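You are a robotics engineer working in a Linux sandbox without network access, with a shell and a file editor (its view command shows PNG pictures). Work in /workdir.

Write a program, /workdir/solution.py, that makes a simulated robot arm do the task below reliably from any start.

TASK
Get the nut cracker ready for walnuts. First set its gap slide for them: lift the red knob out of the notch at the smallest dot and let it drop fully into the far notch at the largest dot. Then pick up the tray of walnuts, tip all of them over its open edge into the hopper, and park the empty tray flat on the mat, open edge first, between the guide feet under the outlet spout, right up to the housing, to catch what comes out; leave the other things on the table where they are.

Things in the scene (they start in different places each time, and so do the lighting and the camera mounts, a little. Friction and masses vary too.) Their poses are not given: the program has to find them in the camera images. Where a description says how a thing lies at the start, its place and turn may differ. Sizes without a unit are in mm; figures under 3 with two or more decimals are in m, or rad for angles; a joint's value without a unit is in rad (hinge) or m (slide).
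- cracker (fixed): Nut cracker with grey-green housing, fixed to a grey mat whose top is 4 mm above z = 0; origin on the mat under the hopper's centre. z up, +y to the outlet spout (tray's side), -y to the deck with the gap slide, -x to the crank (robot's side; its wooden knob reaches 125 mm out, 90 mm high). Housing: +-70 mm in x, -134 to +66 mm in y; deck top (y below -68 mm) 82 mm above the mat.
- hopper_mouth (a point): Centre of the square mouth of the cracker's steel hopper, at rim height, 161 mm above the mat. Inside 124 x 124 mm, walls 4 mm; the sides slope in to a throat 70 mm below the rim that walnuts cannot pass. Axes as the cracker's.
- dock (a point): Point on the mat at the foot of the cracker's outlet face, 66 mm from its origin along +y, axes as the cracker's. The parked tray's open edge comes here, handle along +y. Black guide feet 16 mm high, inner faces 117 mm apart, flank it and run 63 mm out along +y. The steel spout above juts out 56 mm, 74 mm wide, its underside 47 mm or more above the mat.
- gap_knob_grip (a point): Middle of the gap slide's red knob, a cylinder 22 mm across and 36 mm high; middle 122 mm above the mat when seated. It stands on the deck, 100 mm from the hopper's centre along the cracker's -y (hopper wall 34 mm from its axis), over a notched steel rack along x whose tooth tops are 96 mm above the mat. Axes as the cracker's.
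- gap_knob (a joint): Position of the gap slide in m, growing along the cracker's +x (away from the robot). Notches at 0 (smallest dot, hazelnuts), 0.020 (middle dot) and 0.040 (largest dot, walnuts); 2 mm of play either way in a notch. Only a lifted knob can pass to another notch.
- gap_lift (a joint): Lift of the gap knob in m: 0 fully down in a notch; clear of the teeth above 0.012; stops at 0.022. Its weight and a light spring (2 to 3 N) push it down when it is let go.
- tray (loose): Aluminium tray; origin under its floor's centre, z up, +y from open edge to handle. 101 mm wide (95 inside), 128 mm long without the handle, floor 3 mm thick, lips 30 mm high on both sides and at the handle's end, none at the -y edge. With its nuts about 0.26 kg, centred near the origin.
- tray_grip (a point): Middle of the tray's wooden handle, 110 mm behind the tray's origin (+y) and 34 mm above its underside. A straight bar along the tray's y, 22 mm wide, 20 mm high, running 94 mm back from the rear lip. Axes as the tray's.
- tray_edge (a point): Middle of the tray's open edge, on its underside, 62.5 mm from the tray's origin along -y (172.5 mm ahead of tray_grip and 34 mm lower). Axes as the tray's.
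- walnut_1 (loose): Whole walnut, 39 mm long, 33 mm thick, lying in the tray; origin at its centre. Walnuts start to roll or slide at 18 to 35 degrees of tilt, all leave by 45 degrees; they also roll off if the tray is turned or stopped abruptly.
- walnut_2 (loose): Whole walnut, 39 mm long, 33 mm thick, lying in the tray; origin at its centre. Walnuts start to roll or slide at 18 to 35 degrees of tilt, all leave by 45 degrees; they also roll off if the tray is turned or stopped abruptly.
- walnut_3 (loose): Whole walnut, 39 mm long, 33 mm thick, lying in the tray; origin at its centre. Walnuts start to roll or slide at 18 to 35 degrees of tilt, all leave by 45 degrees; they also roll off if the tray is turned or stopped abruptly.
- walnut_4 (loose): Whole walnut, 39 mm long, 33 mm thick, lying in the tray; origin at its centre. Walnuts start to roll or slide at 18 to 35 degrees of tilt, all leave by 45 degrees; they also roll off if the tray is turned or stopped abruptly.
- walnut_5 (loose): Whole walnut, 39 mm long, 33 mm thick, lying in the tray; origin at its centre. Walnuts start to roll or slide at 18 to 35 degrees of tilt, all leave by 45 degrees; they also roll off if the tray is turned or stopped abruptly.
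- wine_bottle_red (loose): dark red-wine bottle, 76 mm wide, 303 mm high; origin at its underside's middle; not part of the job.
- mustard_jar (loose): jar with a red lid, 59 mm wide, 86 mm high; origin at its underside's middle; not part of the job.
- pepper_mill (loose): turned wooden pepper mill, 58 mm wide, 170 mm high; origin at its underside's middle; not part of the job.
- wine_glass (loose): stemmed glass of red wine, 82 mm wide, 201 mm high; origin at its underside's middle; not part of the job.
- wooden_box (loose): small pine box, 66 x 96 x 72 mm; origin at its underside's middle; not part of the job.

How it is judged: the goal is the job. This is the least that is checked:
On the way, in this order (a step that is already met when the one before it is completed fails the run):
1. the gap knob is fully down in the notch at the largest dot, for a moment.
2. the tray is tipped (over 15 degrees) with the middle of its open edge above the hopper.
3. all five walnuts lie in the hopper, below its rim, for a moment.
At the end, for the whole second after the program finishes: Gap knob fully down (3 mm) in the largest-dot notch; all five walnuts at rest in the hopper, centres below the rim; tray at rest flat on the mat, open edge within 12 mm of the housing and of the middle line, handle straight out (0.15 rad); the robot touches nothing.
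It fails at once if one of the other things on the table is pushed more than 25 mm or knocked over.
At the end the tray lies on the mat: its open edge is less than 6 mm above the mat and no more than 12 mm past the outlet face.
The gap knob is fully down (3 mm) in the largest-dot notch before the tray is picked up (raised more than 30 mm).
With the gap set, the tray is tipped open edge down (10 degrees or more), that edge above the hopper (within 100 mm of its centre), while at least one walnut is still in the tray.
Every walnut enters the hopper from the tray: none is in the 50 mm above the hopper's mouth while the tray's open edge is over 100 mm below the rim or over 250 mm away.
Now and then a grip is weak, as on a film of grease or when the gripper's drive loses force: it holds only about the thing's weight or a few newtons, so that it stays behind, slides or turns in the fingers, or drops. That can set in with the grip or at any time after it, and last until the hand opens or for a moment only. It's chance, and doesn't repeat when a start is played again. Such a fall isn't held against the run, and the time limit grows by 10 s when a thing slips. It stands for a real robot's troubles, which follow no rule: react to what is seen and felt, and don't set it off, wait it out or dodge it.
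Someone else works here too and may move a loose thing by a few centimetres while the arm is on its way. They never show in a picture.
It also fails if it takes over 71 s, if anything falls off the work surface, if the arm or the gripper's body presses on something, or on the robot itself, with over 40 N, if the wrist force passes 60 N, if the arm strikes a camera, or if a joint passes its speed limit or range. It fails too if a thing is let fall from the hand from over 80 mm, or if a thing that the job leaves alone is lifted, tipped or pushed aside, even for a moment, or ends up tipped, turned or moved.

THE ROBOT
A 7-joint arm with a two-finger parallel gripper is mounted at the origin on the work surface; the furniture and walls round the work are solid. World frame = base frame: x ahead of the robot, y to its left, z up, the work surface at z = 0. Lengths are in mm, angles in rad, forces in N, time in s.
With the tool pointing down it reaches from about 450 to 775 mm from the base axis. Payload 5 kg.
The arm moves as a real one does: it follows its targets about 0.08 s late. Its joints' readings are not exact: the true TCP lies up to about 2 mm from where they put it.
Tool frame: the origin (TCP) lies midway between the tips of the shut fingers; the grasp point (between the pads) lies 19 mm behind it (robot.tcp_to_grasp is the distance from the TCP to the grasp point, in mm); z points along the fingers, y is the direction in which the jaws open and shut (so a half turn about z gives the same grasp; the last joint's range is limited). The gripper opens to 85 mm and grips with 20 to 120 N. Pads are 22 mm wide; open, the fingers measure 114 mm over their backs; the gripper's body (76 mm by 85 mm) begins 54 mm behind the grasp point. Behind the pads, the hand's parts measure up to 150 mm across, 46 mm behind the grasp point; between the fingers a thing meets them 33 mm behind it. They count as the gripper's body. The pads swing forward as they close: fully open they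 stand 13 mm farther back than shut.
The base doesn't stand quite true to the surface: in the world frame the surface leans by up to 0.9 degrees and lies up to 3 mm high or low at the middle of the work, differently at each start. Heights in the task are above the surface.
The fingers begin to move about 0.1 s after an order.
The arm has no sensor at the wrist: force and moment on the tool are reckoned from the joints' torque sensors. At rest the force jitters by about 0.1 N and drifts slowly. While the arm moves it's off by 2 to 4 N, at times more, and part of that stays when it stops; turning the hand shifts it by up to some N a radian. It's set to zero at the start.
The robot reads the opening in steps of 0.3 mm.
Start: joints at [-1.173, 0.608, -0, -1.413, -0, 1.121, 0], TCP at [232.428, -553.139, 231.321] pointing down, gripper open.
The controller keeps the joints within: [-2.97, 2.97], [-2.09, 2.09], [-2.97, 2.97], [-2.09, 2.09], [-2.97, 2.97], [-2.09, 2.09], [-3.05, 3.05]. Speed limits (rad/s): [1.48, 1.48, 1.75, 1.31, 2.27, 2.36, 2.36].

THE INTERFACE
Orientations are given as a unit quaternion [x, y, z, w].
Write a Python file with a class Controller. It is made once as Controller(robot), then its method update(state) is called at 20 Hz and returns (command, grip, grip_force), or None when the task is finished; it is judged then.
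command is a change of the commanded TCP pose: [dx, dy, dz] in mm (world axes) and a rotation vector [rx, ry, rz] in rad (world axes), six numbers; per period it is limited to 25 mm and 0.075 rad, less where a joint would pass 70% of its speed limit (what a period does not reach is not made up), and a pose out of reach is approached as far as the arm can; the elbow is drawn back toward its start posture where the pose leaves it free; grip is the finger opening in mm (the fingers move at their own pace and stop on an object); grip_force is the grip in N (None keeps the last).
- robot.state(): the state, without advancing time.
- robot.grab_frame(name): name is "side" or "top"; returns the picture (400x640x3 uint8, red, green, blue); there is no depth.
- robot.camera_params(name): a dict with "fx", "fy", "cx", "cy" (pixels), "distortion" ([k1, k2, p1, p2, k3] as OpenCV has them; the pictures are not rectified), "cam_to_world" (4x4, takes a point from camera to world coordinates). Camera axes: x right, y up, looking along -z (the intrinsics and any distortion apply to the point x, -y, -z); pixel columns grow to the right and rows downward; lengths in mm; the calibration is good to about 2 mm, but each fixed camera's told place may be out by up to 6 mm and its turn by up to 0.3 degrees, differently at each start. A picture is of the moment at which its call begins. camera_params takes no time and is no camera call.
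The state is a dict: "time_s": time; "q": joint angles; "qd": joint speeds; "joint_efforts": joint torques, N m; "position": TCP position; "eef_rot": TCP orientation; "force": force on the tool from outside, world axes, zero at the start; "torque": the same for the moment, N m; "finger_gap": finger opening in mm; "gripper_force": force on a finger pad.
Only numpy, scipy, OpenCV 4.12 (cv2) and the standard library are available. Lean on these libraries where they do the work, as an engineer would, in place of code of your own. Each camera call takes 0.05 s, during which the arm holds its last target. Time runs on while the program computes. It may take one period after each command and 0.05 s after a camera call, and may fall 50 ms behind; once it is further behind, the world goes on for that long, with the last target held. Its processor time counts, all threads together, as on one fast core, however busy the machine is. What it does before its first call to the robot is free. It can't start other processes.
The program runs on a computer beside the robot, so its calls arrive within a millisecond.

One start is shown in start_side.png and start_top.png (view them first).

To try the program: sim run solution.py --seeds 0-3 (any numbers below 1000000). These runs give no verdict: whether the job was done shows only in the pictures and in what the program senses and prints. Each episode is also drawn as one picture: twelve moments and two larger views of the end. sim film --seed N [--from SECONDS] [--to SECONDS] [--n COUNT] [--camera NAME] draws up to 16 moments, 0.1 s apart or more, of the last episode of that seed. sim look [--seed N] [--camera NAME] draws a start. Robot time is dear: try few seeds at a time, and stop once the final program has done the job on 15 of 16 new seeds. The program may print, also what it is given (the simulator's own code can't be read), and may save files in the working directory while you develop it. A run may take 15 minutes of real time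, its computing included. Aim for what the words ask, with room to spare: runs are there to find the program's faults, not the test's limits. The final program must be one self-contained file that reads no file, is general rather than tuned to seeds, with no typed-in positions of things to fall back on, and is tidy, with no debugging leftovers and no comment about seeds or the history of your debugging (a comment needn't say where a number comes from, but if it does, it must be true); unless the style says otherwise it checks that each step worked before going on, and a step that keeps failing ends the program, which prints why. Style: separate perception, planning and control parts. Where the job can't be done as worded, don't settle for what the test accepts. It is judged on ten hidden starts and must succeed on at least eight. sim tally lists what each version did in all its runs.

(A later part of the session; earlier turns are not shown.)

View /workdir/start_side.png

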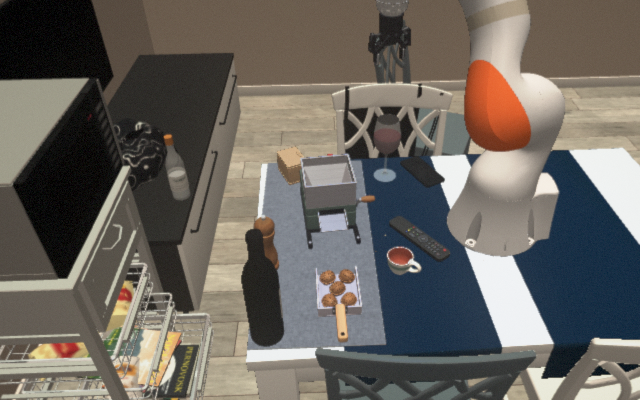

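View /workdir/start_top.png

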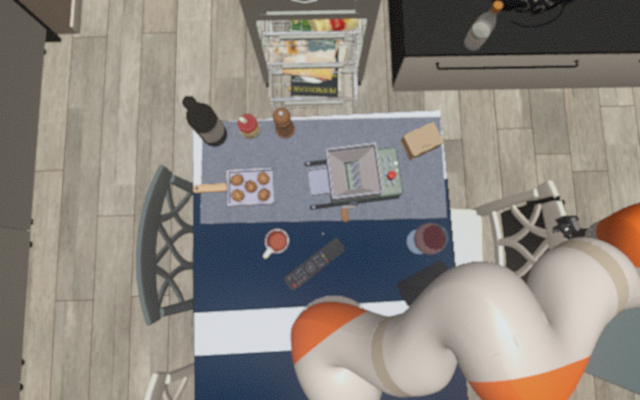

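```bash
cd /workdir && cat dev/ends.py dev/moved.py; python3 dev/ends.py 400 407; python3 dev/moved.py 400 407; ls -t | head -20
```

View /workdir/dev/a.png

```text
import cv2,glob,numpy as np,sys,os
ims=[]
for s in (range(int(sys.argv[1]),int(sys.argv[2])+1) if len(sys.argv)==3 else map(int,sys.argv[1:])):
    i=cv2.imread(max(glob.glob(f'/workdir/pics/film_*_{s}.png'),key=os.path.getmtime))[675:]
    im=np.hstack([i[100:360,170:450],i[130:390,780:990]]); cv2.putText(im,str(s),(5,250),0,.8,(0,255,255),2); ims.append(im)
k=3 if len(ims)>4 else 2
while len(ims)%k: ims.append(0*ims[0])
o=np.vstack([np.hstack(ims[i:i+k]) for i in range(0,len(ims),k)])
cv2.imwrite('/workdir/dev/a.png',cv2.resize(o,None,fx=1.33,fy=1.33,interpolation=cv2.INTER_CUBIC))
import cv2,glob,numpy as np,sys,os
ims=[]
for s in (range(int(sys.argv[1]),int(sys.argv[2])+1) if len(sys.argv)==3 else map(int,sys.argv[1:])):
    i=cv2.imread(max(glob.glob(f'/workdir/pics/film_*_{s}.png'),key=os.path.getmtime))
    d=np.clip(cv2.absdiff(i[:225,:300],i[450:675,900:1200]).astype(int)*3,0,255).astype(np.uint8)[55:205,90:230]
    d=cv2.resize(d,None,fx=2.5,fy=2.5); cv2.putText(d,str(s),(5,25),0,.8,(0,255,255),2); ims.append(d)
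while len(ims)%4: ims.append(0*ims[0])
cv2.imwrite('/workdir/dev/b.png',np.vstack([np.hstack(ims[i:i+4]) for i in range(0,len(ims),4)]))
pics
data
solution.py
dev
start_side.png
start_top.png
```

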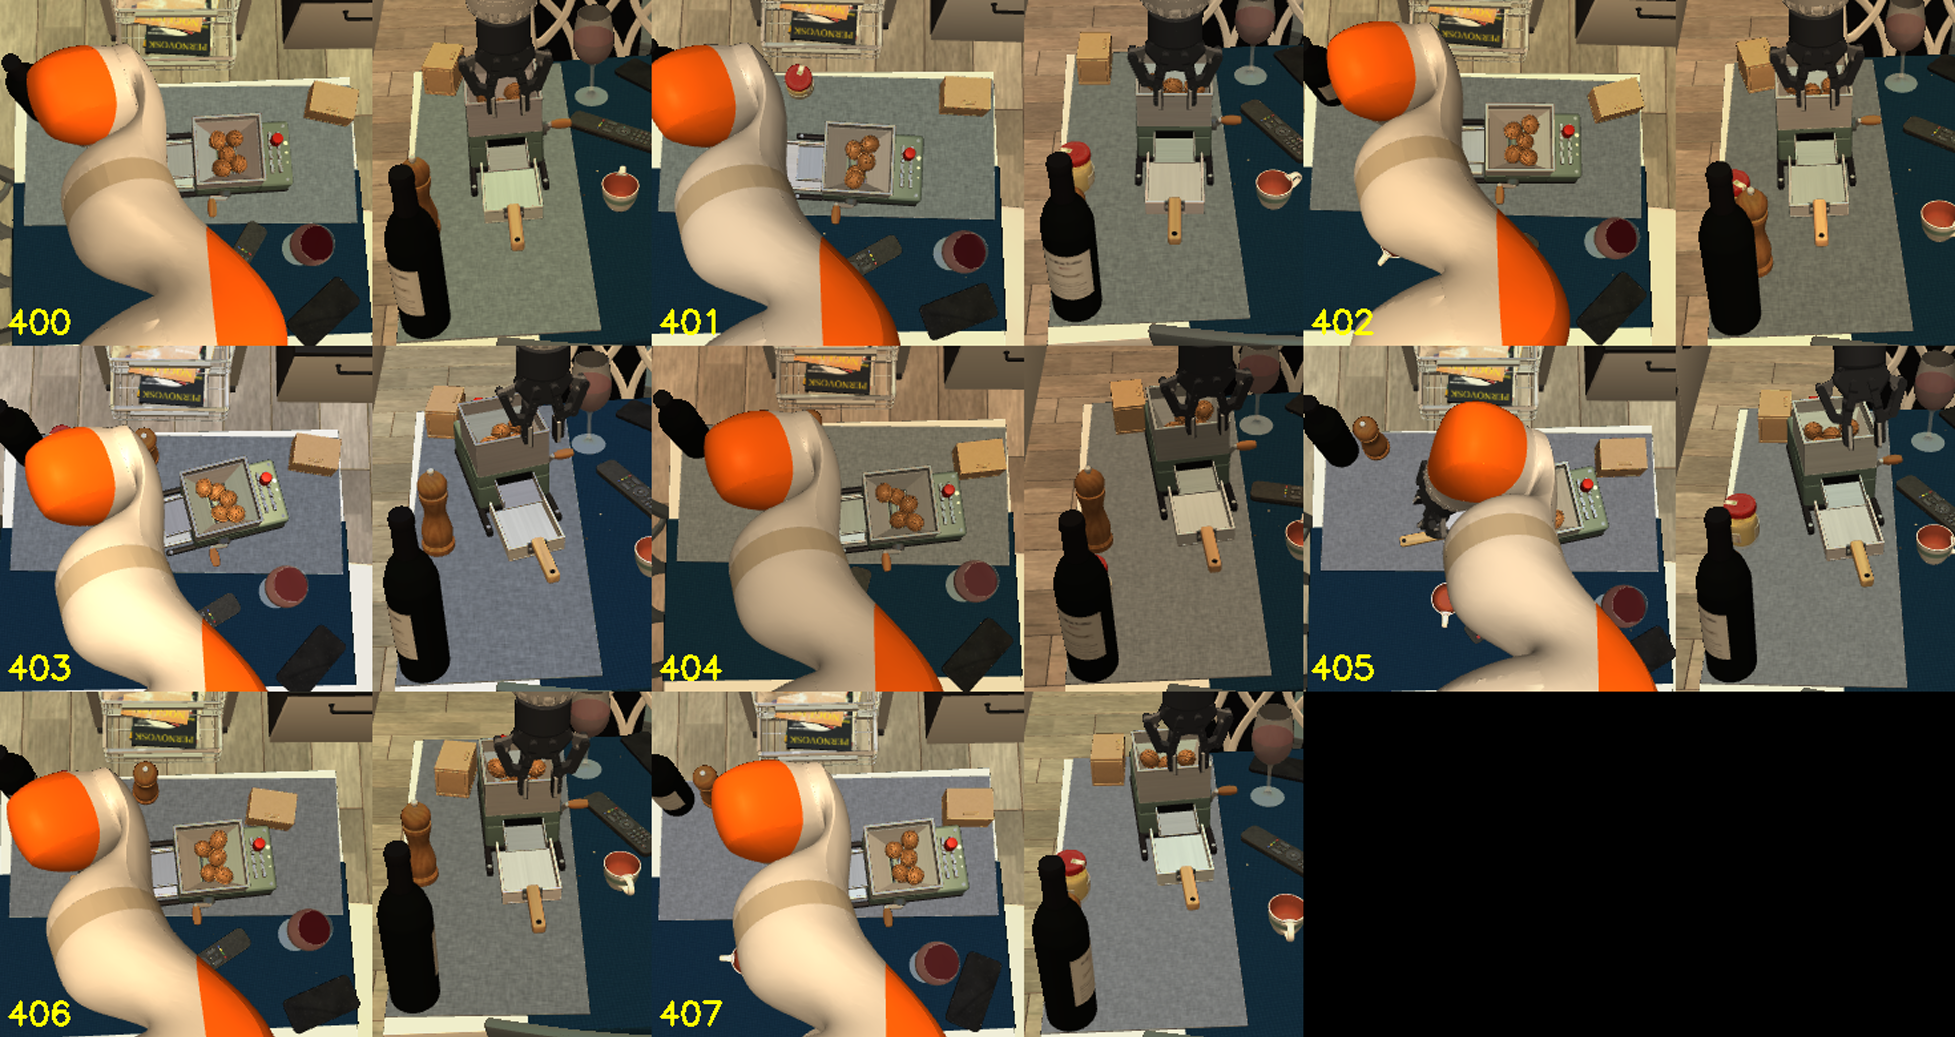

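View /workdir/dev/b.png

```bash
cd /workdir && cat solution.py | sed -n 1,520p
```

```bash
cd /workdir && cat solution.py | sed -n 520,1000p; sim film --seed 401 --from 20 --to 68 --n 16
```

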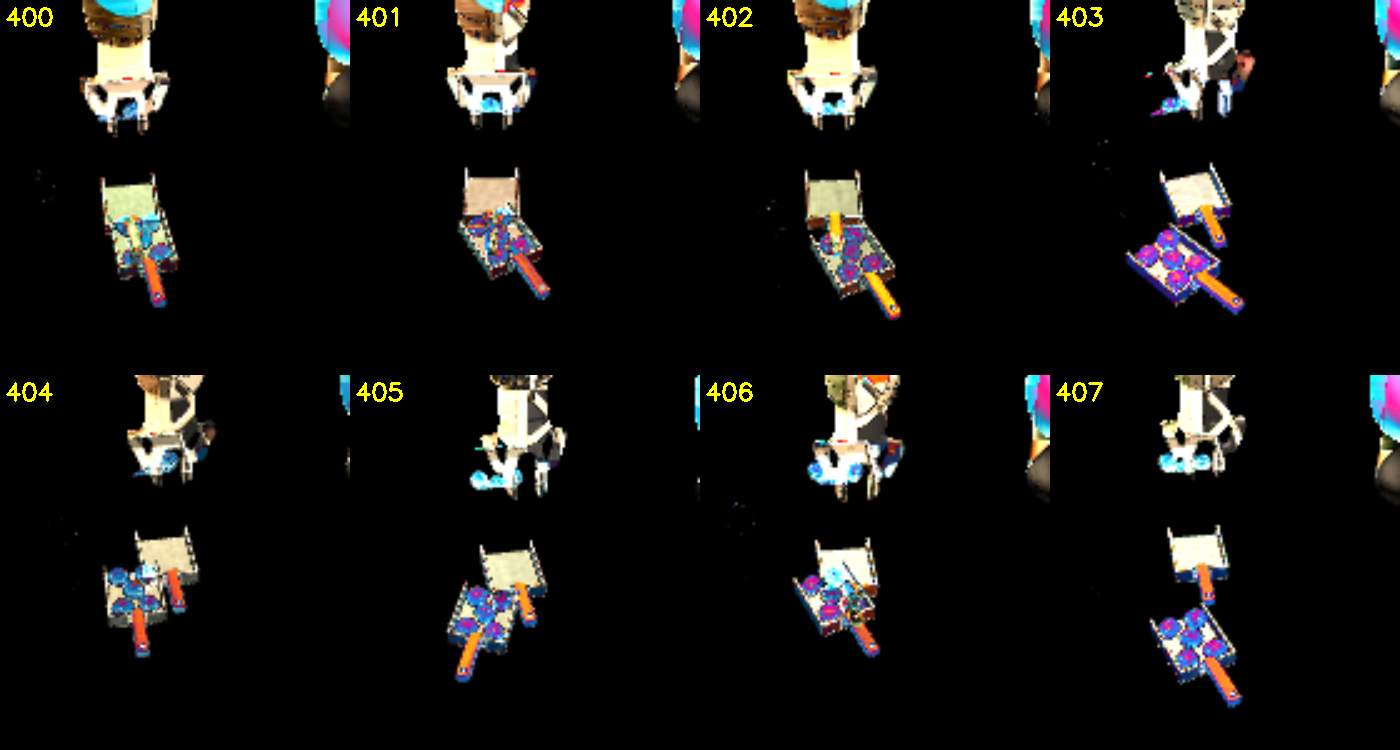

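```text
"""Set the nut cracker's gap, tip the walnuts into its hopper and park the tray under its spout.

Perception fits patterns of colour contrasts to the pictures. The cameras' told places are too
rough for the job, so the hand feels where the cracker is and the cameras are corrected by that.
Planning turns what was seen into hand poses. Control runs the steps, written as generators that
yield one command per period.

Lengths are in mm. A thing's pose is (x, y, z, yaw). A hand pose is (x, y, z, yaw, pitch): at
yaw 0 the jaws move along x, and a positive pitch leans the wrist toward -y.
"""
import cv2
import numpy as np
from scipy.optimize import minimize
from scipy.spatial.transform import Rotation

# ------------------------------------------------------------------------------------ geometry

UP = np.array([0.0, 0.0, 1.0])
MAT_Z = 4.0

# In the cracker's frame.
HALF_WIDTH = 66.0                       # hopper's outside; also the outlet face's y
RIM_Z = 161.0
FEET_END_Y = 129.0
SPOUT_END_Y, SPOUT_HALF_WIDTH = 122.0, 37.0
KNOB_Y, KNOB_TOP, KNOB_RADIUS = -100.0, 140.0, 11.0
NOTCHES = np.array([-20.0, 0.0, 20.0])  # x, from the smallest dot to the largest
NOTCH_PLAY = 2.0

# In the tray's frame.
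TRAY_EDGE = np.array([0.0, -62.5, 0.0])
HANDLE_MIDDLE = np.array([0.0, 110.0, 34.0])
HOLD_POINT = np.array([0.0, 94.0, 34.0])  # close to the tray, where its weight twists the grip less

WALNUTS, WALNUT_RADIUS, WALNUT_AREA = 5, 17.0, np.pi * 19.5 * 16.5
PAD_HALF_WIDTH = 11.0


class Failure(Exception):
    """The job cannot go on."""


class Mishap(Exception):
    """A step went wrong in a way that another try may put right."""


def turn(yaw, pitch=0.0):
    return Rotation.from_euler("xz", [pitch, yaw])


def place(pose, points):
    """World positions of a thing's points; broadcasts over poses and points."""
    pose, p = np.asarray(pose, float), np.asarray(points, float)
    c, s = np.cos(pose[..., 3]), np.sin(pose[..., 3])
    return np.stack([pose[..., 0] + c * p[..., 0] - s * p[..., 1],
                     pose[..., 1] + s * p[..., 0] + c * p[..., 1],
                     pose[..., 2] + p[..., 2]], -1)


def relative(pose, points):
    """World points in a thing's frame."""
    return (points - pose[:3]) @ turn(pose[3]).as_matrix()


def grid(*axes):
    return np.stack(np.meshgrid(*axes), -1).reshape(-1, len(axes))


def span(reach, step):
    return np.linspace(-reach, reach, 1 + round(2 * reach / step))


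def poses_through(local, places, yaws):
    """The poses that put a thing's point `local` at each of the places, at each of the yaws."""
    poses = np.c_[np.repeat(places, len(yaws), 0), np.tile(yaws, len(places))]
    poses[:, :3] = place(poses, -np.asarray(local, float))
    return poses


def poses_around(pose, pivot, xs, ys, yaws):
    """A pose shifted along its own axes and turned about one of its points."""
    return poses_through(pivot, place(pose, pivot + grid(xs, ys, [0])), pose[3] + yaws)


class Cracker:
    """The cracker's frame. `lean` is the sideways shift per mm of height."""

    def __init__(self, pose, lean):
        self.pose, self.lean, self.yaw = np.array(pose, float), lean, pose[3]
        self.x, self.y, _ = turn(self.yaw).as_matrix().T

    def at(self, x, y, z):
        return place(self.pose, (x, y, z)) + np.append(self.lean * z, 0)

    def shift(self, offset):
        self.pose[:3] += offset


# ---------------------------------------------------------------------------------- perception

LIGHT, WOOD, GREEN, RED = range(4)


class Camera:
    """Pinhole model for the undistorted pictures."""

    def __init__(self, params):
        self.K = np.array([[params["fx"], 0, params["cx"]], [0, params["fy"], params["cy"]], [0, 0, 1]])
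        self.distortion = np.asarray(params["distortion"], float)
        to_world = np.asarray(params["cam_to_world"], float)
        self.R = to_world[:3, :3] * [1, -1, -1]
        self.origin = to_world[:3, 3].copy()

    def project(self, points):
        p = (points - self.origin) @ (self.R @ self.K.T)
        return p[..., :2] / p[..., 2:]

    def on_plane(self, pixels, z):
        rays = np.c_[pixels, np.ones(len(pixels))] @ (self.R @ np.linalg.inv(self.K)).T
        return self.origin + rays * (z - self.origin[2]) / rays[:, 2:]


class View:
    """One camera's picture, as four colour channels whose contrasts hardly depend on the light."""
    ZOOM = 2

    def __init__(self, name, camera, frames):
        self.name, self.camera = name, camera
        self.rgb = cv2.undistort(np.mean(frames, 0, dtype=np.float32), camera.K, camera.distortion)
        r, g, b = cv2.split(cv2.GaussianBlur(self.rgb, (0, 0), 0.6))
        grey = (r + g + b) / 3 + 30
        channels = cv2.merge([np.log(grey), ((r + g) / 2 - b) / grey, (2 * g - r - b) / grey, (r - g) / grey])
        self.channels = cv2.resize(channels, None, fx=self.ZOOM, fy=self.ZOOM, interpolation=cv2.INTER_CUBIC)

    def at(self, points):
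        """The channels at world points: (..., n, 3) -> (..., n, 4)."""
        pixels = (self.camera.project(points) + 0.5) * self.ZOOM - 0.5
        pixels = pixels.reshape(-1, points.shape[-2], 2).astype(np.float32)
        return cv2.remap(self.channels, pixels, None, cv2.INTER_LINEAR).reshape(points.shape[:-1] + (4,))

    def brown(self, points):
        """Whether the colour at world points is like a walnut's."""
        seen = self.at(points)
        return (seen[..., WOOD] + seen[..., RED] > 0.42).astype(np.uint8)

    def red_spots(self):
        """Pixel centres of the red patches of about the knob's size."""
        r, g, b = cv2.split(self.rgb)
        mask = (r > 90) & (r > 1.8 * g) & (r > 1.8 * b)
        _, _, stats, centres = cv2.connectedComponentsWithStats(mask.astype(np.uint8))
        area = stats[:, cv2.CC_STAT_AREA]
        return centres[(area > 20) & (area < 130)]

    def wooden_pixels(self):
        """A sample of the pixels inside narrow, wood-coloured patches."""
        r, g, b = cv2.split(self.rgb)
        wood = cv2.morphologyEx((r + g) / 2 - b, cv2.MORPH_TOPHAT, np.ones((19, 19), np.uint8))
        mask = cv2.erode((wood > 25).astype(np.uint8), np.ones((3, 3), np.uint8))
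        return 2 * np.argwhere(mask[::2, ::2])[:, ::-1]


# A probe is (point where a channel is high, point where it is low, channel).

def step(a, b, fall, channel, spacing=8.0):
    """Probes along the line a-b, across which the channel falls in the direction `fall`."""
    line = np.linspace(a, b, 1 + round(np.linalg.norm(np.subtract(b, a)) / spacing))
    return [(p - fall, p + fall, channel) for p in line]


def stripe(a, b, across, channel, sign=1):
    """Probes along the line a-b, where the channel is higher (sign -1: lower) than on both sides."""
    half = np.array(across) / 2
    return step(a + half, b + half, sign * half, channel) + step(a - half, b - half, -sign * half, channel)


def arc(centre, radius, degrees, channel, sign=1, reach=3.0):
    """Probes on a level circle, inside which the channel is higher (sign -1: lower)."""
    radials = [np.array([np.cos(a), np.sin(a), 0]) for a in np.radians(degrees)]
    return [(centre + (radius - sign * reach) * u, centre + (radius + sign * reach) * u, channel) for u in radials]


def spot(centre, sign=1):
    """Probes round a small bright (sign -1: dark) dot."""
    return arc(centre, 3.0, range(0, 360, 45), LIGHT, sign)


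def mirrored(probes):
    return probes + [(high * [-1, 1, 1], low * [-1, 1, 1], channel) for high, low, channel in probes]


class Pattern:
    """A thing's looks. It scores 1 where every probe finds its contrast and about 0 on clutter."""

    def __init__(self, probes):
        high, low, self.channels = map(np.array, zip(*probes))
        self.points = np.vstack([high, low])

    def match(self, view, points, saturation=0.15):
        """The score with the pattern's points at the given world positions."""
        seen, n = view.at(points), len(self.channels)
        contrast = (seen[..., :n, :] - seen[..., n:, :])[..., np.arange(n), self.channels]
        return np.tanh(contrast / saturation).mean(-1)

    def scores(self, view, poses):
        batches = np.array_split(poses, 1 + len(poses) // 2000)
        return np.concatenate([self.match(view, place(batch[:, None], self.points)) for batch in batches])

    def best(self, view, poses):
        scores = self.scores(view, poses)
        return poses[scores.argmax()], scores.max()

    def refine(self, view, pose, leaning=False):
        """The best pose close by and, if asked for, the lean that goes with it."""
        def unpack(v):
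            return pose + [v[0], v[1], 0, v[2] / 100], v[3:] / 150 if leaning else np.zeros(2)

        def cost(v):
            trial, lean = unpack(v)
            points = place(trial, self.points)
            points[:, :2] += self.points[:, 2:] * lean
            return 0.0005 * np.sum(v[3:] ** 2) - self.match(view, points, saturation=0.5)

        n = 5 if leaning else 3
        options = dict(initial_simplex=np.vstack([np.zeros(n), 1.5 * np.eye(n)]), xatol=0.05, fatol=1e-3)
        return unpack(minimize(cost, np.zeros(n), method="Nelder-Mead", options=options).x)


RIM = (mirrored(stripe((64, -56, RIM_Z), (64, 56, RIM_Z), (5, 0, 0), LIGHT))
       + stripe((-56, 64, RIM_Z), (56, 64, RIM_Z), (0, 5, 0), LIGHT)
       + stripe((-56, -64, RIM_Z), (56, -64, RIM_Z), (0, 5, 0), LIGHT))
FEET = mirrored(step((70, 84, 8), (70, 124, 8), (-3, 0, 0), LIGHT)
                + step((58.5, 84, 8), (58.5, 124, 8), (3, 0, 0), LIGHT) + spot((64.3, 117, 17)))
DECK = (step((67, -124, 82), (67, -84, 82), (3, 0, 0), GREEN, 4)
        + step((-60, -131, 82), (60, -131, 82), (0, -3, 0), GREEN)
        + step((-67, -124, 82), (-67, -76, 82), (-3, 0, 0), LIGHT) + spot((20, -125, 82)))
CRACKER = {"top": Pattern(RIM + FEET + DECK), "side": Pattern(RIM + FEET)}

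HOLE = spot((0, 148, 44), -1)
BAR = mirrored(step((11, 72, 36), (11, 150, 36), (4, 0, 0), WOOD, 5)) + HOLE
END_FROM_SIDE = step((-6, 157, 24), (6, 157, 24), (0, 4, 0), WOOD, 4)
LIPS = mirrored(stripe((49, -56, 30), (49, 56, 30), (5, 0, 0), LIGHT)
                + stripe((20, 64, 30), (44, 64, 30), (0, 5, 0), LIGHT))
HANDLE, TRAY_BODY = Pattern(BAR), Pattern(LIPS)
HANDLE_END = Pattern(mirrored(step((11, 115, 36), (11, 150, 36), (4, 0, 0), WOOD)) + 2 * HOLE + END_FROM_SIDE)
TRAY = {"top": Pattern(BAR + LIPS + step((-6, 157, 44), (6, 157, 44), (0, 4, 0), WOOD, 4)
                       + step((-40, -62.5, 3), (40, -62.5, 3), (0, -3, 0), LIGHT)),
        "side": Pattern(BAR + LIPS + END_FROM_SIDE)}

# Tall things as the top camera sees them, +y pointing away from it.
NEAR_SIDE, ALL_ROUND = range(180, 361, 15), range(0, 360, 30)
BOTTLE = Pattern(arc((0, 0, 4), 38, NEAR_SIDE, LIGHT, -1, 4)
                 + mirrored(step((38, 0, 20), (38, 0, 180), (-4, 0, 0), LIGHT, 40)))
MILL = Pattern(arc((0, 0, 6), 29, NEAR_SIDE, RED, 1, 4) + arc((0, 0, 145), 22, range(0, 181, 30), RED, 1, 4)
               + spot((0, 0, 166)))
JAR = Pattern(arc((0, 0, 84), 27, ALL_ROUND, RED, 1, 4) + arc((0, 0, 6), 25, NEAR_SIDE[3:-3], WOOD, 1, 5))
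# Pattern, how many to look for (a cup of tea looks like the jar), (radius, height) of the parts.
TALL_THINGS = [(BOTTLE, 1, [(38, 230), (16, 303)]), (MILL, 1, [(29, 170)]), (JAR, 2, [(30, 86)])]


class Eyes:
    def __init__(self, robot):
        self.robot = robot
        self.cameras = {name: Camera(robot.camera_params(name)) for name in ("top", "side")}
        self.sightings = {}

    def look(self, name, frames=1):
        return View(name, self.cameras[name], [self.robot.grab_frame(name) for _ in range(frames)])

    def find_cracker(self, top, side):
        knobs = top.camera.on_plane(top.red_spots(), MAT_Z + KNOB_TOP - 4)
        if not len(knobs):
            raise Failure("the red knob is not in sight")
        pose, _ = CRACKER["top"].best(top, poses_through((NOTCHES[0], KNOB_Y, KNOB_TOP - 4), knobs, span(1, 0.02)))
        for view, shifts, yaws in ((top, span(6, 2), span(0.06, 0.02)), (side, span(33, 2.5), span(0.02, 0.02))):
            pattern = CRACKER[view.name]
            pose, score = pattern.best(view, poses_around(pose, np.zeros(3), shifts, shifts, yaws))
            if score < 0.3:
                raise Failure(f"the cracker is not recognised in the {view.name} picture")
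            self.sightings[view.name] = Cracker(*pattern.refine(view, pose, leaning=True))
        a, b = self.sightings["top"], self.sightings["side"]
        return Cracker(a.pose + (b.pose - a.pose) * [0.5, 0.2, 0, 0.5], (a.lean + b.lean) / 2)

    def calibrate(self, cracker):
        """Shift each camera so that it sees the dock where the hand felt it to be."""
        for name, seen in self.sightings.items():
            self.cameras[name].origin += cracker.at(0, HALF_WIDTH, 30) - seen.at(0, HALF_WIDTH, 30)


def find_tray(view, near=None):
    """The pose of the tray lying flat (within 120 mm of the pose `near`, if given), or None."""
    places = view.camera.on_plane(view.wooden_pixels(), MAT_Z + HANDLE_MIDDLE[2])
    if near is None:
        places = places[(places[:, 0] > 250) & (np.hypot(places[:, 0], places[:, 1]) < 800)]
    else:
        places = places[np.linalg.norm(places - place(near, HANDLE_MIDDLE), axis=1) < 120]
    if not len(places):
        return None
    poses = poses_through(HANDLE_MIDDLE, places, span(1.6, 0.1))
    scores = HANDLE.scores(view, poses)
    guesses = [] if near is None else [near]
    for _ in range(12):
        guesses.append(poses[scores.argmax()])
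        scores[np.linalg.norm(poses[:, :2] - guesses[-1][:2], axis=1) < 15] = -1
    pattern = TRAY[view.name]
    nearby = [poses_around(guess, HANDLE_MIDDLE, span(4.5, 1.5), span(15, 3), span(0.08, 0.02)) for guess in guesses]
    pose, score = pattern.best(view, np.vstack(nearby))
    return pattern.refine(view, pose)[0] if score > 0.38 else None


def pitched_scores(side, pattern, tray, pivot, pitches, shifts):
    """The pattern's best score over the shifts, for each pitch of a tray about one of its points."""
    pitched = np.array([turn(0, pitch).apply(pattern.points - pivot) + pivot for pitch in pitches])
    return pattern.match(side, place(tray, pitched[:, None] + shifts[:, None])).max(1)


def tray_came_along(before, after, tray, lift):
    """Whether the tray rose with the hand, rather than staying behind or resting on its edge.

    The handle's end shows it best; where that is hidden, the lips have to do.
    """
    guesses = poses_around(tray, HOLD_POINT, span(5, 1), span(4, 0.5), span(0.03, 0.015))
    pattern = HANDLE_END if HANDLE_END.best(before, guesses)[1] > 0.85 else TRAY_BODY
    tray, _ = pattern.best(before, guesses)
    shifts = grid(span(1, 1), span(0.5, 0.5), [0])
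    risen = pitched_scores(after, pattern, tray + np.append(lift * UP, 0), HOLD_POINT, (0, 0.02), shifts)
    grounded = pitched_scores(after, pattern, tray, TRAY_EDGE, np.linspace(0, lift / 140, 15), shifts)
    return risen.max() > grounded.max() - 0.12


def measure_swivel(side, hold_point, yaw, pitch):
    """How far the carried tray has swung down in the fingers, or None if its handle is not seen."""
    tray = np.append(hold_point - turn(yaw).apply(HOLD_POINT), yaw)
    swivels = np.arange(-0.2, 1.8, 0.02)
    scores = sum(pitched_scores(side, pattern, tray, HOLD_POINT, pitch + swivels, grid(span(6, 1.5), [0], [0]))
                 for pattern in (HANDLE, HANDLE_END)) / 2
    return swivels[scores.argmax()] if scores.max() > 0.3 else None


def find_tall_things(top, cracker):
    """Upright cylinders (x, y, radius, top) for the tall things on the tray's side."""
    def facing_away(places):
        away = places - top.camera.origin
        return np.c_[places, np.arctan2(-away[:, 0], away[:, 1])]

    area = facing_away(place(cracker.pose, grid(span(300, 6), 280 + span(300, 6), [0])))
    cylinders = []
    for pattern, count, parts in TALL_THINGS:
        scores = pattern.scores(top, area)
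        for _ in range(count):
            peak = area[scores.argmax(), :3]
            scores[np.linalg.norm(area[:, :3] - peak, axis=1) < 50] = -1
            pose, score = pattern.best(top, facing_away(peak + grid(span(6, 1.5), span(6, 1.5), [0])))
            if score > 0.6:
                cylinders += [(pose[0], pose[1], radius, MAT_Z + height) for radius, height in parts]
    return cylinders


def find_low_things(top, cracker):
    """Points (x, y in the cracker's frame) of dark, flat things on the mat in front of the feet."""
    xs, ys = span(80, 1), np.arange(FEET_END_Y + 8, 210)
    local = grid(xs, ys, [10]).reshape(len(ys), len(xs), 3)
    seen = top.at(place(cracker.pose, local))
    dark = seen[..., LIGHT] < np.median(seen[..., LIGHT]) - 0.3
    grey = abs(seen[..., WOOD] - np.median(seen[..., WOOD])) < 0.2
    mask = cv2.morphologyEx((dark & grey).astype(np.uint8), cv2.MORPH_OPEN, np.ones((9, 9), np.uint8))
    return local[mask > 0, :2]


def walnuts_in_hopper(top, cracker):
    """How many walnuts' worth of brown the hopper shows; overlaps make this a little low."""
    square_millimetres = grid(span(58, 1), span(58, 1), [125])
    return top.brown(place(cracker.pose, square_millimetres)).sum() / WALNUT_AREA


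def hopper_has_all(top, cracker):
    return walnuts_in_hopper(top, cracker) > WALNUTS - 1.1


def knob_x(top, cracker):
    """The seated knob's x in the cracker's frame, or None if it is not in sight."""
    spots = relative(cracker.pose, top.camera.on_plane(top.red_spots(), MAT_Z + KNOB_TOP - 4))
    spots = spots[(abs(spots[:, 0]) < 40) & (abs(spots[:, 1] - KNOB_Y) < 15)]
    return spots[0, 0] if len(spots) else None


def find_walnuts(top, tray, first_top, first_tray, cracker):
    """World positions of the walnuts outside the hopper. The first picture tells the brown scenery."""
    cell = 2.0
    xs, ys = span(260, cell), 150 + span(350, cell)
    points = place(cracker.pose, grid(xs, ys, [WALNUT_RADIUS]).reshape(len(ys), len(xs), 3))

    def within(pose, half_width, y_from, y_to, z=WALNUT_RADIUS):
        raised = top.camera.on_plane(top.camera.project(points.reshape(-1, 3)), MAT_Z + z)
        p = relative(pose, raised).reshape(points.shape)
        return (abs(p[..., 0]) < half_width) & (p[..., 1] > y_from) & (p[..., 1] < y_to)

    scenery = cv2.dilate(first_top.brown(points), np.ones((3, 3), np.uint8)).astype(bool)
    scenery &= ~within(first_tray, 60, -70, 175)
    ignored = scenery | within(cracker.pose, 70, -134, HALF_WIDTH, RIM_Z) | within(tray, 15, 62, 162, 38)
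    mask = top.brown(points) & ~ignored
    _, labels, stats, _ = cv2.connectedComponentsWithStats(mask)
    mask = (mask & (stats[labels, cv2.CC_STAT_AREA] * cell ** 2 < 6 * WALNUT_AREA)).astype(np.float32)
    radius = round(WALNUT_RADIUS / cell)
    disc = cv2.getStructuringElement(cv2.MORPH_ELLIPSE, (2 * radius + 3,) * 2).astype(np.float32)
    walnuts = []
    while len(walnuts) < WALNUTS:
        _, cover, _, (col, row) = cv2.minMaxLoc(cv2.GaussianBlur(cv2.filter2D(mask, -1, disc), (0, 0), 1.5))
        if cover * cell ** 2 < 0.5 * WALNUT_AREA:
            break
        walnuts.append(points[row, col])
        cv2.circle(mask, (col, row), radius + 1, 0, -1)
    return walnuts


# ------------------------------------------------------------------------------------ planning

TRAVEL_Z = 225.0                              # fingertips pass over the hopper, mill and glass
LOOKOUT = np.array([400, -335, 280, 0, 0.0])  # the arm is out of the top camera's way

# Stations of the tray's open edge, in the cracker's frame.
WAIT_Y, CARRY_Z = 90.0, RIM_Z + 42            # before the hopper; a sagging tray still clears the rim
POUR_Y, POUR_Z = 36.0, RIM_Z + 11             # fully tipped
ENTRY_Y, ENTRY_Z = FEET_END_Y + 11, 24.0      # before the spout, higher than the feet
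LANDING_Y = HALF_WIDTH + 15                   # where it is lowered to the mat
CARRY_PITCH, POUR_PITCH = -0.16, 0.91
MAX_DODGE = 2.0

# Spheres (along the jaws, behind the fingertips, radius) round the half-open hand and the wrist.
HAND_SPHERES = np.array([(side * y, h, r) for side in (-1, 1) for y, h, r in
                         ((31, 10, 10), (35, 38, 14), (50, 68, 20), (40, 95, 22))]
                        + [(0, 118, 45), (0, 155, 45), (0, 195, 52), (0, 240, 60), (0, 299, 72)], float)


def hand_pose(position, yaw, pitch=0.0):
    return np.r_[position, yaw, pitch]


def shifted(hand, offset):
    return hand + np.r_[offset, 0, 0]


def at_height(hand, z):
    return np.r_[hand[:2], z, hand[3:]]


def clearance(hand, cylinders):
    """The least room between upright cylinders and a hand that comes straight down to a pose."""
    if not len(cylinders):
        return np.inf
    across, behind, radius = HAND_SPHERES.T
    centres = hand[:3] + turn(*hand[3:]).apply(np.c_[across, np.zeros_like(across), behind])
    c = np.array(cylinders)[:, None]
    beside = np.linalg.norm(centres[:, :2] - c[..., :2], axis=-1) - c[..., 2]
    above = np.maximum(centres[:, 2] - c[..., 3], 0)
    return (np.hypot(np.maximum(beside, 0), above) - radius).min()


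class Hold:
    """How the hand holds the tray: across its handle, the wrist leaning toward the open edge.

    `dive` is how far the tray points down as it goes under the spout: the steeper, the less room
    the hand needs behind the dock.
    """
    TIP_DEPTH = 17.0

    def __init__(self, lean, dive):
        self.lean, self.dive = lean, dive
        self.tip = turn(0, lean).apply(-self.TIP_DEPTH * UP)

    def hand(self, edge, yaw, pitch=0.0):
        """The hand pose that puts the middle of the tray's open edge at `edge`."""
        return hand_pose(edge + turn(yaw, pitch).apply(HOLD_POINT + self.tip - TRAY_EDGE), yaw, pitch + self.lean)

    def hand_on(self, tray):
        return self.hand(place(tray, TRAY_EDGE), tray[3])

    def hand_at(self, cracker, y, z, pitch=0.0):
        """The hand pose that holds the tray's open edge on the cracker's middle line."""
        return self.hand(cracker.at(0, y, z), cracker.yaw, pitch)

    def point(self, hand, local):
        """Where a point of the held tray is."""
        return hand[:3] + turn(hand[3], hand[4] - self.lean).apply(local - HOLD_POINT - self.tip)


def plan_hold(tray, cracker, tall_things):
    """The plainest hold that leaves room to the tall things, at the tray and on the way to the dock."""
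    def rooms(hold):
        way_in = np.linspace(hold.hand_at(cracker, ENTRY_Y, ENTRY_Z, hold.dive), hold.hand_at(cracker, LANDING_Y, 0), 4)
        return sorted(min(25, np.round(clearance(hand, tall_things))) for hand in (hold.hand_on(tray), *way_in))

    hold = max((Hold(lean, dive) for lean in (0, 0.12, 0.24, 0.36) for dive in (0, 0.35, 0.7)), key=rooms)
    if rooms(hold)[0] < -5:
        raise Failure("a thing that must be left alone is in the way, at the tray's handle or at the dock")
    return hold


def plan_levelling(hand, hold, tall_things):
    """Lean the hand back so that a swivelled tray is as level as the room for the wrist allows."""
    for pitch in np.linspace(max(hold.lean, -0.8), hand[4], 6):
        levelled = np.r_[hand[:4], pitch]
        if clearance(at_height(levelled, MAT_Z + 15), tall_things) > 10:
            break
    return levelled


def dock_offset(dodge):
    """The parked tray's (x, yaw) relative to the dock. Up to MAX_DODGE it stays clear of the feet."""
    return dodge, -0.03 * dodge


def plan_dodge(low_things):
    """How far toward +x to park the tray so that it does not come to rest on a thing beside it."""
    def room(dodge):
        x, yaw = dock_offset(dodge)
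        beyond_edge = low_things - [x, HALF_WIDTH]
        across, along = (beyond_edge @ turn(yaw).as_matrix()[:2, :2]).T
        return np.maximum(abs(across) - 50.5, along - 131).min(initial=8)

    return max(sorted(span(MAX_DODGE, 0.5), key=abs), key=room)
```

```text
    return max(sorted(span(MAX_DODGE, 0.5), key=abs), key=room)


def depth_under_spout(tray, cracker):
    """How far the tray's open edge reaches under the spout, which is taken 5 mm larger; 0 if not."""
    edge = relative(cracker.pose, place(tray, TRAY_EDGE + grid(span(50, 5), [0], [0])))
    return (SPOUT_END_Y + 5 - edge[abs(edge[:, 0]) < SPOUT_HALF_WIDTH + 5, 1]).max(initial=0)


def in_tray(tray, point):
    x, y, _ = relative(tray, point)
    return abs(x) < 48 and abs(y) < 64


def obstacles(tray, cracker, tall_things):
    """The cracker, the tray and the tall things as upright cylinders."""
    def posts(pose, xs, ys, radius, height):
        return [(x, y, radius, MAT_Z + height) for x, y, _ in place(pose, grid(xs, ys, [0]))]

    housing = posts(cracker.pose, span(50, 25), np.arange(-114, 50, 23), 22, RIM_Z)
    spout = posts(cracker.pose, span(22, 22), [80, 107], 17, 70)
    feet = posts(cracker.pose, [-64, 64], np.arange(75, 126, 10), 7, 16)
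    crank = posts(cracker.pose, [-85, -110], span(30, 15), 15, 100)
    lips = posts(tray, [-49, 49], span(60, 12), 1, 30) + posts(tray, span(48, 12), [64], 1, 30)
    handle = posts(tray, [0], np.arange(75, 150, 12), 10, 44)
    return tall_things + housing + spout + feet + crank + lips + handle


def plan_hop(start, goal, cylinders):
    """A low height for a short way if that is clear, else the travel height."""
    low = 80.0
    clear = all(clearance(at_height(hand, low), cylinders) > 10 for hand in np.linspace(start, goal, 12))
    return low if clear else TRAVEL_Z


def plan_walnut_grasp(strays, tray, cylinders):
    """The index of the spilt walnut with the most room round it, and the hand pose to take it."""
    options = []
    for i, walnut in enumerate(strays):
        others = [(x, y, 12, MAT_Z + 33) for j, (x, y, _) in enumerate(strays) if j != i]
        if 420 < np.hypot(*walnut[:2]) < 775:
            for yaw in np.arange(-1.9, 1.2, 0.15):
                hand = hand_pose((*walnut[:2], MAT_Z + 8), yaw)
                options.append((min(clearance(hand, cylinders + others), 6) - abs(yaw - tray[3]) / 4, i, hand))
    if not options or max(option[0] for option in options) < -1:
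        raise Failure("a spilt walnut lies where the hand cannot take it")
    return max(options, key=lambda option: option[0])[1:]


def plan_walnut_drop(tray, loaded):
    """A place in the tray, away from the walnuts already there and from the open edge."""
    spots = place(tray, grid([-24, 0, 24], [40, 20, 0, -20], [WALNUT_RADIUS]))
    return max(spots, key=lambda spot: min([38, *(np.linalg.norm(spot - walnut) for walnut in loaded)]))


def is_parked(tray, cracker):
    x, y, _ = relative(cracker.pose, place(tray, TRAY_EDGE))
    return abs(x) < 8 and abs(y - HALF_WIDTH) < 8 and abs(tray[3] - cracker.yaw) < 0.1


# ------------------------------------------------------------------------------------- control

PERIOD = 0.05
TOOL_DOWN = Rotation.from_matrix([[0, 1, 0], [1, 0, 0], [0, 0, -1]])


def ease(u):
    u = np.clip(u, 0, 1)
    return u * u * (3 - 2 * u)


class Arm:
    """Motion and finger primitives. `pose` is the commanded hand pose."""
    SPEED, ACCELERATION, TURN_SPEED, TURN_ACCELERATION = 380.0, 1200.0, 1.2, 4.0
    BUMP_FORCE = 30.0
    STIFFNESS = 18.0  # N/mm, sideways

    def __init__(self, state):
        self.state = state
        self.sent = self.measured()
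        self.pose = hand_pose(state["position"], (self.sent[1] * TOOL_DOWN.inv()).as_euler("xyz")[2])
        self.opening, self.grip_force = 85.0, 20.0
        self.held_width = None

    def measured(self):
        return self.state["position"].copy(), Rotation.from_quat(self.state["eef_rot"])

    def send(self, pose):
        """One period toward `pose`, watching what is held."""
        position, rotation = pose[:3], turn(*pose[3:]) * TOOL_DOWN
        change = np.r_[position - self.sent[0], (rotation * self.sent[1].inv()).as_rotvec()]
        self.pose, self.sent = pose, (position, rotation)
        yield change, self.opening, self.grip_force
        if self.held_width and (self.state["finger_gap"] < self.held_width - 6
                                or self.state["gripper_force"] < 0.4 * self.grip_force):
            self.held_width = None
            raise Mishap("the grip gave way")

    def wait(self, seconds):
        for _ in range(round(seconds / PERIOD)):
            yield from self.send(self.pose)

    def settle(self):
        """Come to rest in free space and make up what the joint speed limits cut off."""
        yield from self.wait(0.2)
        position, rotation = self.measured()
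        if np.linalg.norm(position - self.sent[0]) > 1.5 or (rotation * self.sent[1].inv()).magnitude() > 0.006:
            for _ in range(3):
                yield from self.wait(0.1)
                self.sent = self.measured()
                yield from self.wait(0.2)
            if np.linalg.norm(self.state["position"] - self.sent[0]) > 4:
                raise Failure("the arm cannot reach its target")

    def follow(self, path, seconds):
        """Follow path(u) for u from 0 to 1."""
        for u in np.linspace(0, 1, 1 + max(2, round(seconds / PERIOD)))[1:]:
            yield from self.send(path(u))
            if np.linalg.norm(self.state["force"]) > self.BUMP_FORCE:
                yield from self.send(hand_pose(self.state["position"], *self.pose[3:]))
                yield from self.wait(0.2)
                raise Mishap("the hand bumped into something")

    def move(self, *poses, speed=SPEED):
        """Go through the poses in straight legs with rounded corners."""
        start = self.pose
        legs = np.diff([start, *poses], axis=0)
        length, angle = np.linalg.norm(legs[:, :3], axis=1), np.linalg.norm(legs[:, 3:], axis=1)
        times = np.max([1.5 * length / speed, np.sqrt(6 * length / self.ACCELERATION), 1.5 * angle / self.TURN_SPEED,
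                        np.sqrt(6 * angle / self.TURN_ACCELERATION), np.full(len(legs), PERIOD)], axis=0)
        begins = np.r_[0, np.cumsum(times[:-1] - 0.3 * np.minimum(times[:-1], times[1:]))]
        total = begins[-1] + times[-1]
        yield from self.follow(lambda u: start + ease((u * total - begins) / times) @ legs, total)

    def travel(self, pose, height=TRAVEL_Z):
        """Go up, across at no less than the given height, and down to a pose."""
        yield from self.move(at_height(self.pose, max(self.pose[2], height)),
                             at_height(pose, max(pose[2], height)), pose)

    def touch(self, direction, distance, speed, force=6.0):
        """Advance until something resists. Returns the TCP's position at contact, or None."""
        yield from self.wait(0.15)
        start, rest = self.pose, self.state["force"].copy()
        periods = max(1, int(np.ceil(distance / speed / PERIOD)))
        for i in range(1, periods + 3):
            yield from self.send(shifted(start, direction * distance * min(i / periods, 1)))
            load = (rest - self.state["force"]) @ direction
            if load > force:
                reached = (self.state["position"] - start[:3]) @ direction - load / self.STIFFNESS
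                yield from self.send(shifted(start, direction * (reached - 0.3)))
                yield from self.wait(0.1)
                return start[:3] + direction * reached
        return None

    def fingers(self, opening, force=20.0):
        """Move the fingers and wait until they stop."""
        self.opening, self.grip_force, self.held_width = opening, force, None
        yield from self.wait(0.2)
        for _ in range(20):
            before = self.state["finger_gap"]
            yield from self.wait(PERIOD)
            if abs(self.state["finger_gap"] - before) < 0.5:
                return

    def grasp(self, thinnest, thickest, force):
        """Close on a thing and keep watch over it from then on."""
        yield from self.fingers(0.0, force)
        if not thinnest < self.state["finger_gap"] < thickest:
            raise Mishap("the fingers did not close on the thing")
        self.held_width = self.state["finger_gap"]


class Controller:
    TRIES = 4
    KNOB_TIP_Z = 111.0
    HANDLE_OPENING, RELEASE_OPENING = 50.0, 36.0

    def __init__(self, robot):
        self.eyes = Eyes(robot)
        self.arm = Arm(robot.state())
        self.cracker = self.tray = self.first_top = self.first_tray = None
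        self.hold = self.picked_from = None
        self.tall_things = []
        self.poured = False
        self.steps = self.job()

    def update(self, state):
        self.arm.state = state
        try:
            return next(self.steps, None)
        except (Failure, Mishap) as reason:
            print(f"Stopped: {reason}.")
            return None

    def job(self):
        self.first_top = self.eyes.look("top", 2)
        self.cracker = self.eyes.find_cracker(self.first_top, self.eyes.look("side", 2))
        yield from self.feel_cracker()
        self.eyes.calibrate(self.cracker)
        self.tray = self.first_tray = find_tray(self.first_top)
        if self.tray is None:
            raise Failure("the tray is not in sight")
        yield from self.set_gap()
        self.tall_things = find_tall_things(self.eyes.look("top"), self.cracker)
        for _ in range(self.TRIES):
            yield from self.retry("picking up the tray", self.pick_tray)
            try:
                yield from self.leave_dock()
                if not self.poured:
                    yield from self.pour()
                yield from self.park()
                yield from self.inspect()
                print("Done: the gap is set, the walnuts are in the hopper and the tray is parked.")
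                return
            except Mishap as mishap:
                print(f"With the tray: {mishap}.")
            yield from self.put_down()
            yield from self.retry("gathering the walnuts", self.take_stock)
        raise Failure("pouring and parking keeps failing")

    def retry(self, name, attempt):
        for _ in range(self.TRIES):
            try:
                return (yield from attempt())
            except Mishap as mishap:
                print(f"While {name}: {mishap}.")
                yield from self.put_down()
        raise Failure(f"{name} keeps failing")

    # The cracker and its gap slide

    def at_knob(self, x, y=KNOB_Y, z=KNOB_TIP_Z):
        return hand_pose(self.cracker.at(x, y, z), self.cracker.yaw)

    def feel_knob(self, sign, distance):
        """Push the knob along the rack with one pad; returns the x of the notch that stops it."""
        cracker = self.cracker
        contact = yield from self.arm.touch(sign * cracker.x, distance, 20)
        if contact is None:
            raise Failure("the knob is not felt in a notch")
        slack = self.arm.state["finger_gap"] / 2 - KNOB_RADIUS + NOTCH_PLAY
        return (contact - cracker.at(0, KNOB_Y, self.KNOB_TIP_Z)) @ cracker.x - sign * slack

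    def feel_cracker(self):
        """Correct the cracker's place by touching the hopper's wall and the seated knob."""
        arm, cracker = self.arm, self.cracker
        arm.opening = 60.0
        above = self.at_knob(NOTCHES[0], KNOB_Y - 5, RIM_Z - 23)
        yield from arm.move(at_height(arm.pose, LOOKOUT[2]), at_height(above, TRAVEL_Z + 25))
        yield from arm.settle()
        yield from arm.move(above)
        contact = yield from arm.touch(cracker.y, 50, 20)
        if contact is None:
            raise Failure("the hopper's wall is not where it was seen")
        cracker.shift(((contact - cracker.at(0, -HALF_WIDTH, RIM_Z)) @ cracker.y + PAD_HALF_WIDTH) * cracker.y)
        yield from arm.move(self.at_knob(NOTCHES[0], z=RIM_Z - 23), self.at_knob(NOTCHES[0]))
        notch = yield from self.feel_knob(1, 40)
        cracker.shift((notch - NOTCHES[0]) * cracker.x)

    def set_gap(self):
        """Lift the knob, slide it and let it drop, until it is felt to sit in the far notch."""
        arm, notch = self.arm, NOTCHES[0]
        for _ in range(self.TRIES):
            yield from arm.move(self.at_knob(notch))
            yield from arm.fingers(0.0, 30.0)
            yield from arm.move(shifted(arm.pose, 17 * UP), speed=60)
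            yield from arm.touch(self.cracker.x, NOTCHES[-1] - notch, 28, force=8)
            yield from arm.fingers(32.0)
            yield from arm.move(shifted(arm.pose, -17 * UP))
            felt = yield from self.feel_knob(-1, 35)
            notch = NOTCHES[abs(NOTCHES - felt).argmin()]
            if abs(felt - NOTCHES[-1]) < 3:
                yield from arm.move(self.at_knob(notch))
                yield from arm.fingers(2 * KNOB_RADIUS + 0.5)  # nudges it to the middle of its play
                yield from arm.fingers(32.0)
                return
            print("While setting the gap: the knob dropped short of the far notch.")
        raise Failure("the knob does not reach the far notch")

    # The tray

    def edge_at(self, y, z, pitch=0.0):
        return self.hold.hand_at(self.cracker, y, z, pitch)

    def edge(self):
        """The held tray's open edge in the cracker's frame."""
        return relative(self.cracker.pose, self.hold.point(self.arm.pose, TRAY_EDGE))

    def pick_tray(self):
        """Find the tray afresh on the way to it, grip its handle and see that it comes along."""
        arm, eyes = self.arm, self.eyes
        arm.opening = self.HANDLE_OPENING
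        self.hold = plan_hold(self.tray, self.cracker, self.tall_things)
        yield from arm.travel(at_height(self.hold.hand_on(self.tray), TRAVEL_Z))
        yield from arm.settle()
        tray = find_tray(eyes.look("side"), self.tray)
        if tray is None:
            yield from self.survey()
            tray = self.tray
        self.tray, self.hold = tray, plan_hold(tray, self.cracker, self.tall_things)
        grip = self.hold.hand_on(tray)
        yield from arm.travel(shifted(grip, 48 * UP))
        seen = find_tray(eyes.look("side"), tray)
        if seen is not None and np.linalg.norm(place(seen, HOLD_POINT) - place(tray, HOLD_POINT)) > 7:
            self.tray = seen
            raise Mishap("the tray has been moved")
        if (yield from arm.touch(-UP, 48, 70, force=10)) is not None:
            raise Mishap("the fingers landed on something")
        lift = 14 if depth_under_spout(tray, self.cracker) else 24
        yield from arm.grasp(17, 25, 120.0)
        before = eyes.look("side")
        yield from arm.move(shifted(grip, lift * UP))
        yield from arm.wait(0.1)
        if not tray_came_along(before, eyes.look("side"), tray, lift):
            raise Mishap("the tray slipped in the fingers")

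    def leave_dock(self):
        """Draw the tray out along its handle if its edge is under the spout."""
        arm, depth = self.arm, depth_under_spout(self.tray, self.cracker)
        if depth:
            edge = self.hold.point(arm.pose, TRAY_EDGE + [0, depth + 10, 0])
            out = self.hold.hand(edge, arm.pose[3], self.hold.dive if self.poured else 0)
            if clearance(out, self.tall_things) < 0:
                raise Failure("there is no room to draw the tray out from under the spout")
            yield from arm.move(out, speed=120)
        self.picked_from = arm.pose

    def swivel(self):
        hand = hand_pose(self.arm.state["position"], *self.arm.pose[3:])
        return measure_swivel(self.eyes.look("side"), self.hold.point(hand, HOLD_POINT),
                              hand[3], hand[4] - self.hold.lean)

    def check_hold(self):
        swivel = self.swivel()
        if swivel is None or abs(swivel) > 0.11:
            raise Mishap("the tray slipped in the fingers")

    def pour(self):
        """Carry the tray, tipped back a little, to the hopper and tip it about its open edge."""
        arm = self.arm

        def tipping(u):
            s = ease(u)
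            return self.edge_at(POUR_Y, CARRY_Z + s * (POUR_Z - CARRY_Z), CARRY_PITCH + s * (POUR_PITCH - CARRY_PITCH))

        edge = self.hold.point(arm.pose, TRAY_EDGE)
        raised = self.hold.hand(np.append(edge[:2], MAT_Z + CARRY_Z), arm.pose[3], CARRY_PITCH / 2)
        yield from arm.move(raised, self.edge_at(WAIT_Y, CARRY_Z, CARRY_PITCH))
        yield from arm.wait(0.1)
        self.check_hold()
        yield from arm.move(tipping(0))
        yield from arm.follow(tipping, 2.5)
        yield from arm.wait(0.6)
        upright = Hold(0, 0).hand_at(self.cracker, WAIT_Y, CARRY_Z)  # leaves the hopper in the top camera's view
        yield from arm.move(self.edge_at(70, CARRY_Z, 0.45), upright)
        yield from arm.settle()
        self.poured = hopper_has_all(self.eyes.look("top"), self.cracker)
        self.check_hold()
        if not self.poured:
            raise Mishap("not all the walnuts are seen in the hopper")

    def park(self):
        """Bring the tray in above the feet, feel for the mat and the housing, and let go."""
        arm, cracker = self.arm, self.cracker
        entry = self.edge_at(ENTRY_Y, ENTRY_Z, self.hold.dive)
        if self.edge()[2] < RIM_Z:
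            yield from arm.travel(self.edge_at(WAIT_Y, CARRY_Z))
        yield from arm.move(at_height(entry, arm.pose[2] + 15), entry)
        yield from self.lower_between_feet()
        yield from arm.move(shifted(arm.pose, 3 * UP))
        if (yield from arm.touch(-cracker.y, 34, 18)) is None:
            raise Mishap("the housing is not felt")
        yield from arm.move(shifted(arm.pose, 1.5 * cracker.y - 3 * UP))
        self.tray = poses_through(TRAY_EDGE, [cracker.at(0, HALF_WIDTH, 0)], [cracker.yaw])[0]
        yield from arm.fingers(self.RELEASE_OPENING)

    def lower_between_feet(self):
        """Lower the tray until it meets the mat, stepping aside if it lands on something higher."""
        arm, cracker = self.arm, self.cracker
        dodge = plan_dodge(find_low_things(self.first_top, cracker))
        for _ in range(3):
            x, yaw = dock_offset(dodge)
            yield from arm.move(self.hold.hand(cracker.at(x, LANDING_Y, ENTRY_Z), cracker.yaw + yaw), speed=130)
            yield from arm.settle()
            moment = arm.state["torque"] @ cracker.y
            if (yield from arm.touch(-UP, 35, 15, force=4.5)) is None:
                raise Mishap("the mat is not felt under the tray")
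            if self.edge()[2] < 12:
                return
            dodge = np.clip(dodge + np.sign(arm.state["torque"] @ cracker.y - moment), -MAX_DODGE, MAX_DODGE)
            yield from arm.move(shifted(arm.pose, (ENTRY_Z - self.edge()[2]) * UP))
        raise Mishap("the tray lands on something above the mat")

    def inspect(self):
        """Lift the hand away and look at the result."""
        yield from self.arm.move(at_height(self.arm.pose, TRAVEL_Z + 40))
        yield from self.arm.wait(0.1)
        tray = find_tray(self.eyes.look("side"), self.tray)
        if tray is None or not is_parked(tray, self.cracker):
            raise Mishap("the tray is not seen at the dock")
        x = knob_x(self.eyes.look("top"), self.cracker)
        if x is not None and abs(x - NOTCHES[-1]) > 9:
            raise Failure("the knob is no longer in the far notch")

    # Recovery

    def put_down(self):
        """Lay down the tray, if it is still between the fingers, and open the hand.

        From above the hopper's rim it goes back to where it was picked up, else straight down.
        """
        arm = self.arm
        arm.held_width = None
        yield from arm.wait(0.1)
        if self.has_handle() and self.edge()[2] > RIM_Z:
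            if self.edge()[1] < WAIT_Y - 5:
                yield from arm.move(shifted(arm.pose, 30 * UP), self.edge_at(WAIT_Y, CARRY_Z + 30), speed=200)
            self.hold = Hold(self.hold.lean - max(self.swivel() or 0, 0), 0)
            yield from arm.move(plan_levelling(at_height(self.picked_from, arm.pose[2]), self.hold, self.tall_things))
        arm.grip_force = 40.0  # lets a tray that hangs edge down swivel as it meets the mat
        for height, speed in ((35, 110), (4, 22)):
            drop = min(self.edge()[2], arm.pose[2] - MAT_Z - 15) - height if self.has_handle() else 0
            if drop > 0 and (yield from arm.touch(-UP, drop, speed, force=8)) is not None:
                break
        yield from arm.fingers(self.HANDLE_OPENING)

    def has_handle(self):
        return 15 < self.arm.state["finger_gap"] < 28

    def survey(self):
        """Look at the whole table from above."""
        yield from self.arm.travel(LOOKOUT)
        yield from self.arm.settle()
        top = self.eyes.look("top", 2)
        self.tall_things = find_tall_things(top, self.cracker)
        self.tray = find_tray(top)
        if self.tray is None:
            raise Failure("the tray is not seen lying flat on the table")
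        return top

    def take_stock(self):
        """After a mishap: find the tray and the walnuts, and put spilt ones back into the tray."""
        top = yield from self.survey()
        self.poured = hopper_has_all(top, self.cracker)
        if self.poured:
            return
        walnuts = find_walnuts(top, self.tray, self.first_top, self.first_tray, self.cracker)
        if walnuts_in_hopper(top, self.cracker) < 0.72 * (WALNUTS - len(walnuts)):
            raise Failure("some walnuts are nowhere in sight")
        if not walnuts:
            print("No walnut is seen outside the hopper; one is taken to lie under the others.")
            self.poured = True
        loaded = [walnut for walnut in walnuts if in_tray(self.tray, walnut)]
        strays = [walnut for walnut in walnuts if not in_tray(self.tray, walnut)]
        cylinders = obstacles(self.tray, self.cracker, self.tall_things)
        while strays:
            index, hand = plan_walnut_grasp(strays, self.tray, cylinders)
            del strays[index]
            loaded.append(plan_walnut_drop(self.tray, loaded))
            yield from self.move_walnut(hand, hand_pose((*loaded[-1][:2], MAT_Z + 36), self.tray[3]), cylinders)

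    def move_walnut(self, take, drop, cylinders):
        arm = self.arm
        arm.opening = 52.0
        yield from arm.travel(shifted(take, 32 * UP), plan_hop(arm.pose, take, cylinders))
        yield from arm.settle()
        if (yield from arm.touch(-UP, 32, 70, force=10)) is not None:
            raise Mishap("the fingers landed on something")
        yield from arm.grasp(26, 44, 30.0)
        yield from arm.travel(drop, plan_hop(take, drop, cylinders))
        yield from arm.fingers(arm.state["finger_gap"] + 10)
picture: /workdir/pics/part_9_401.png
```

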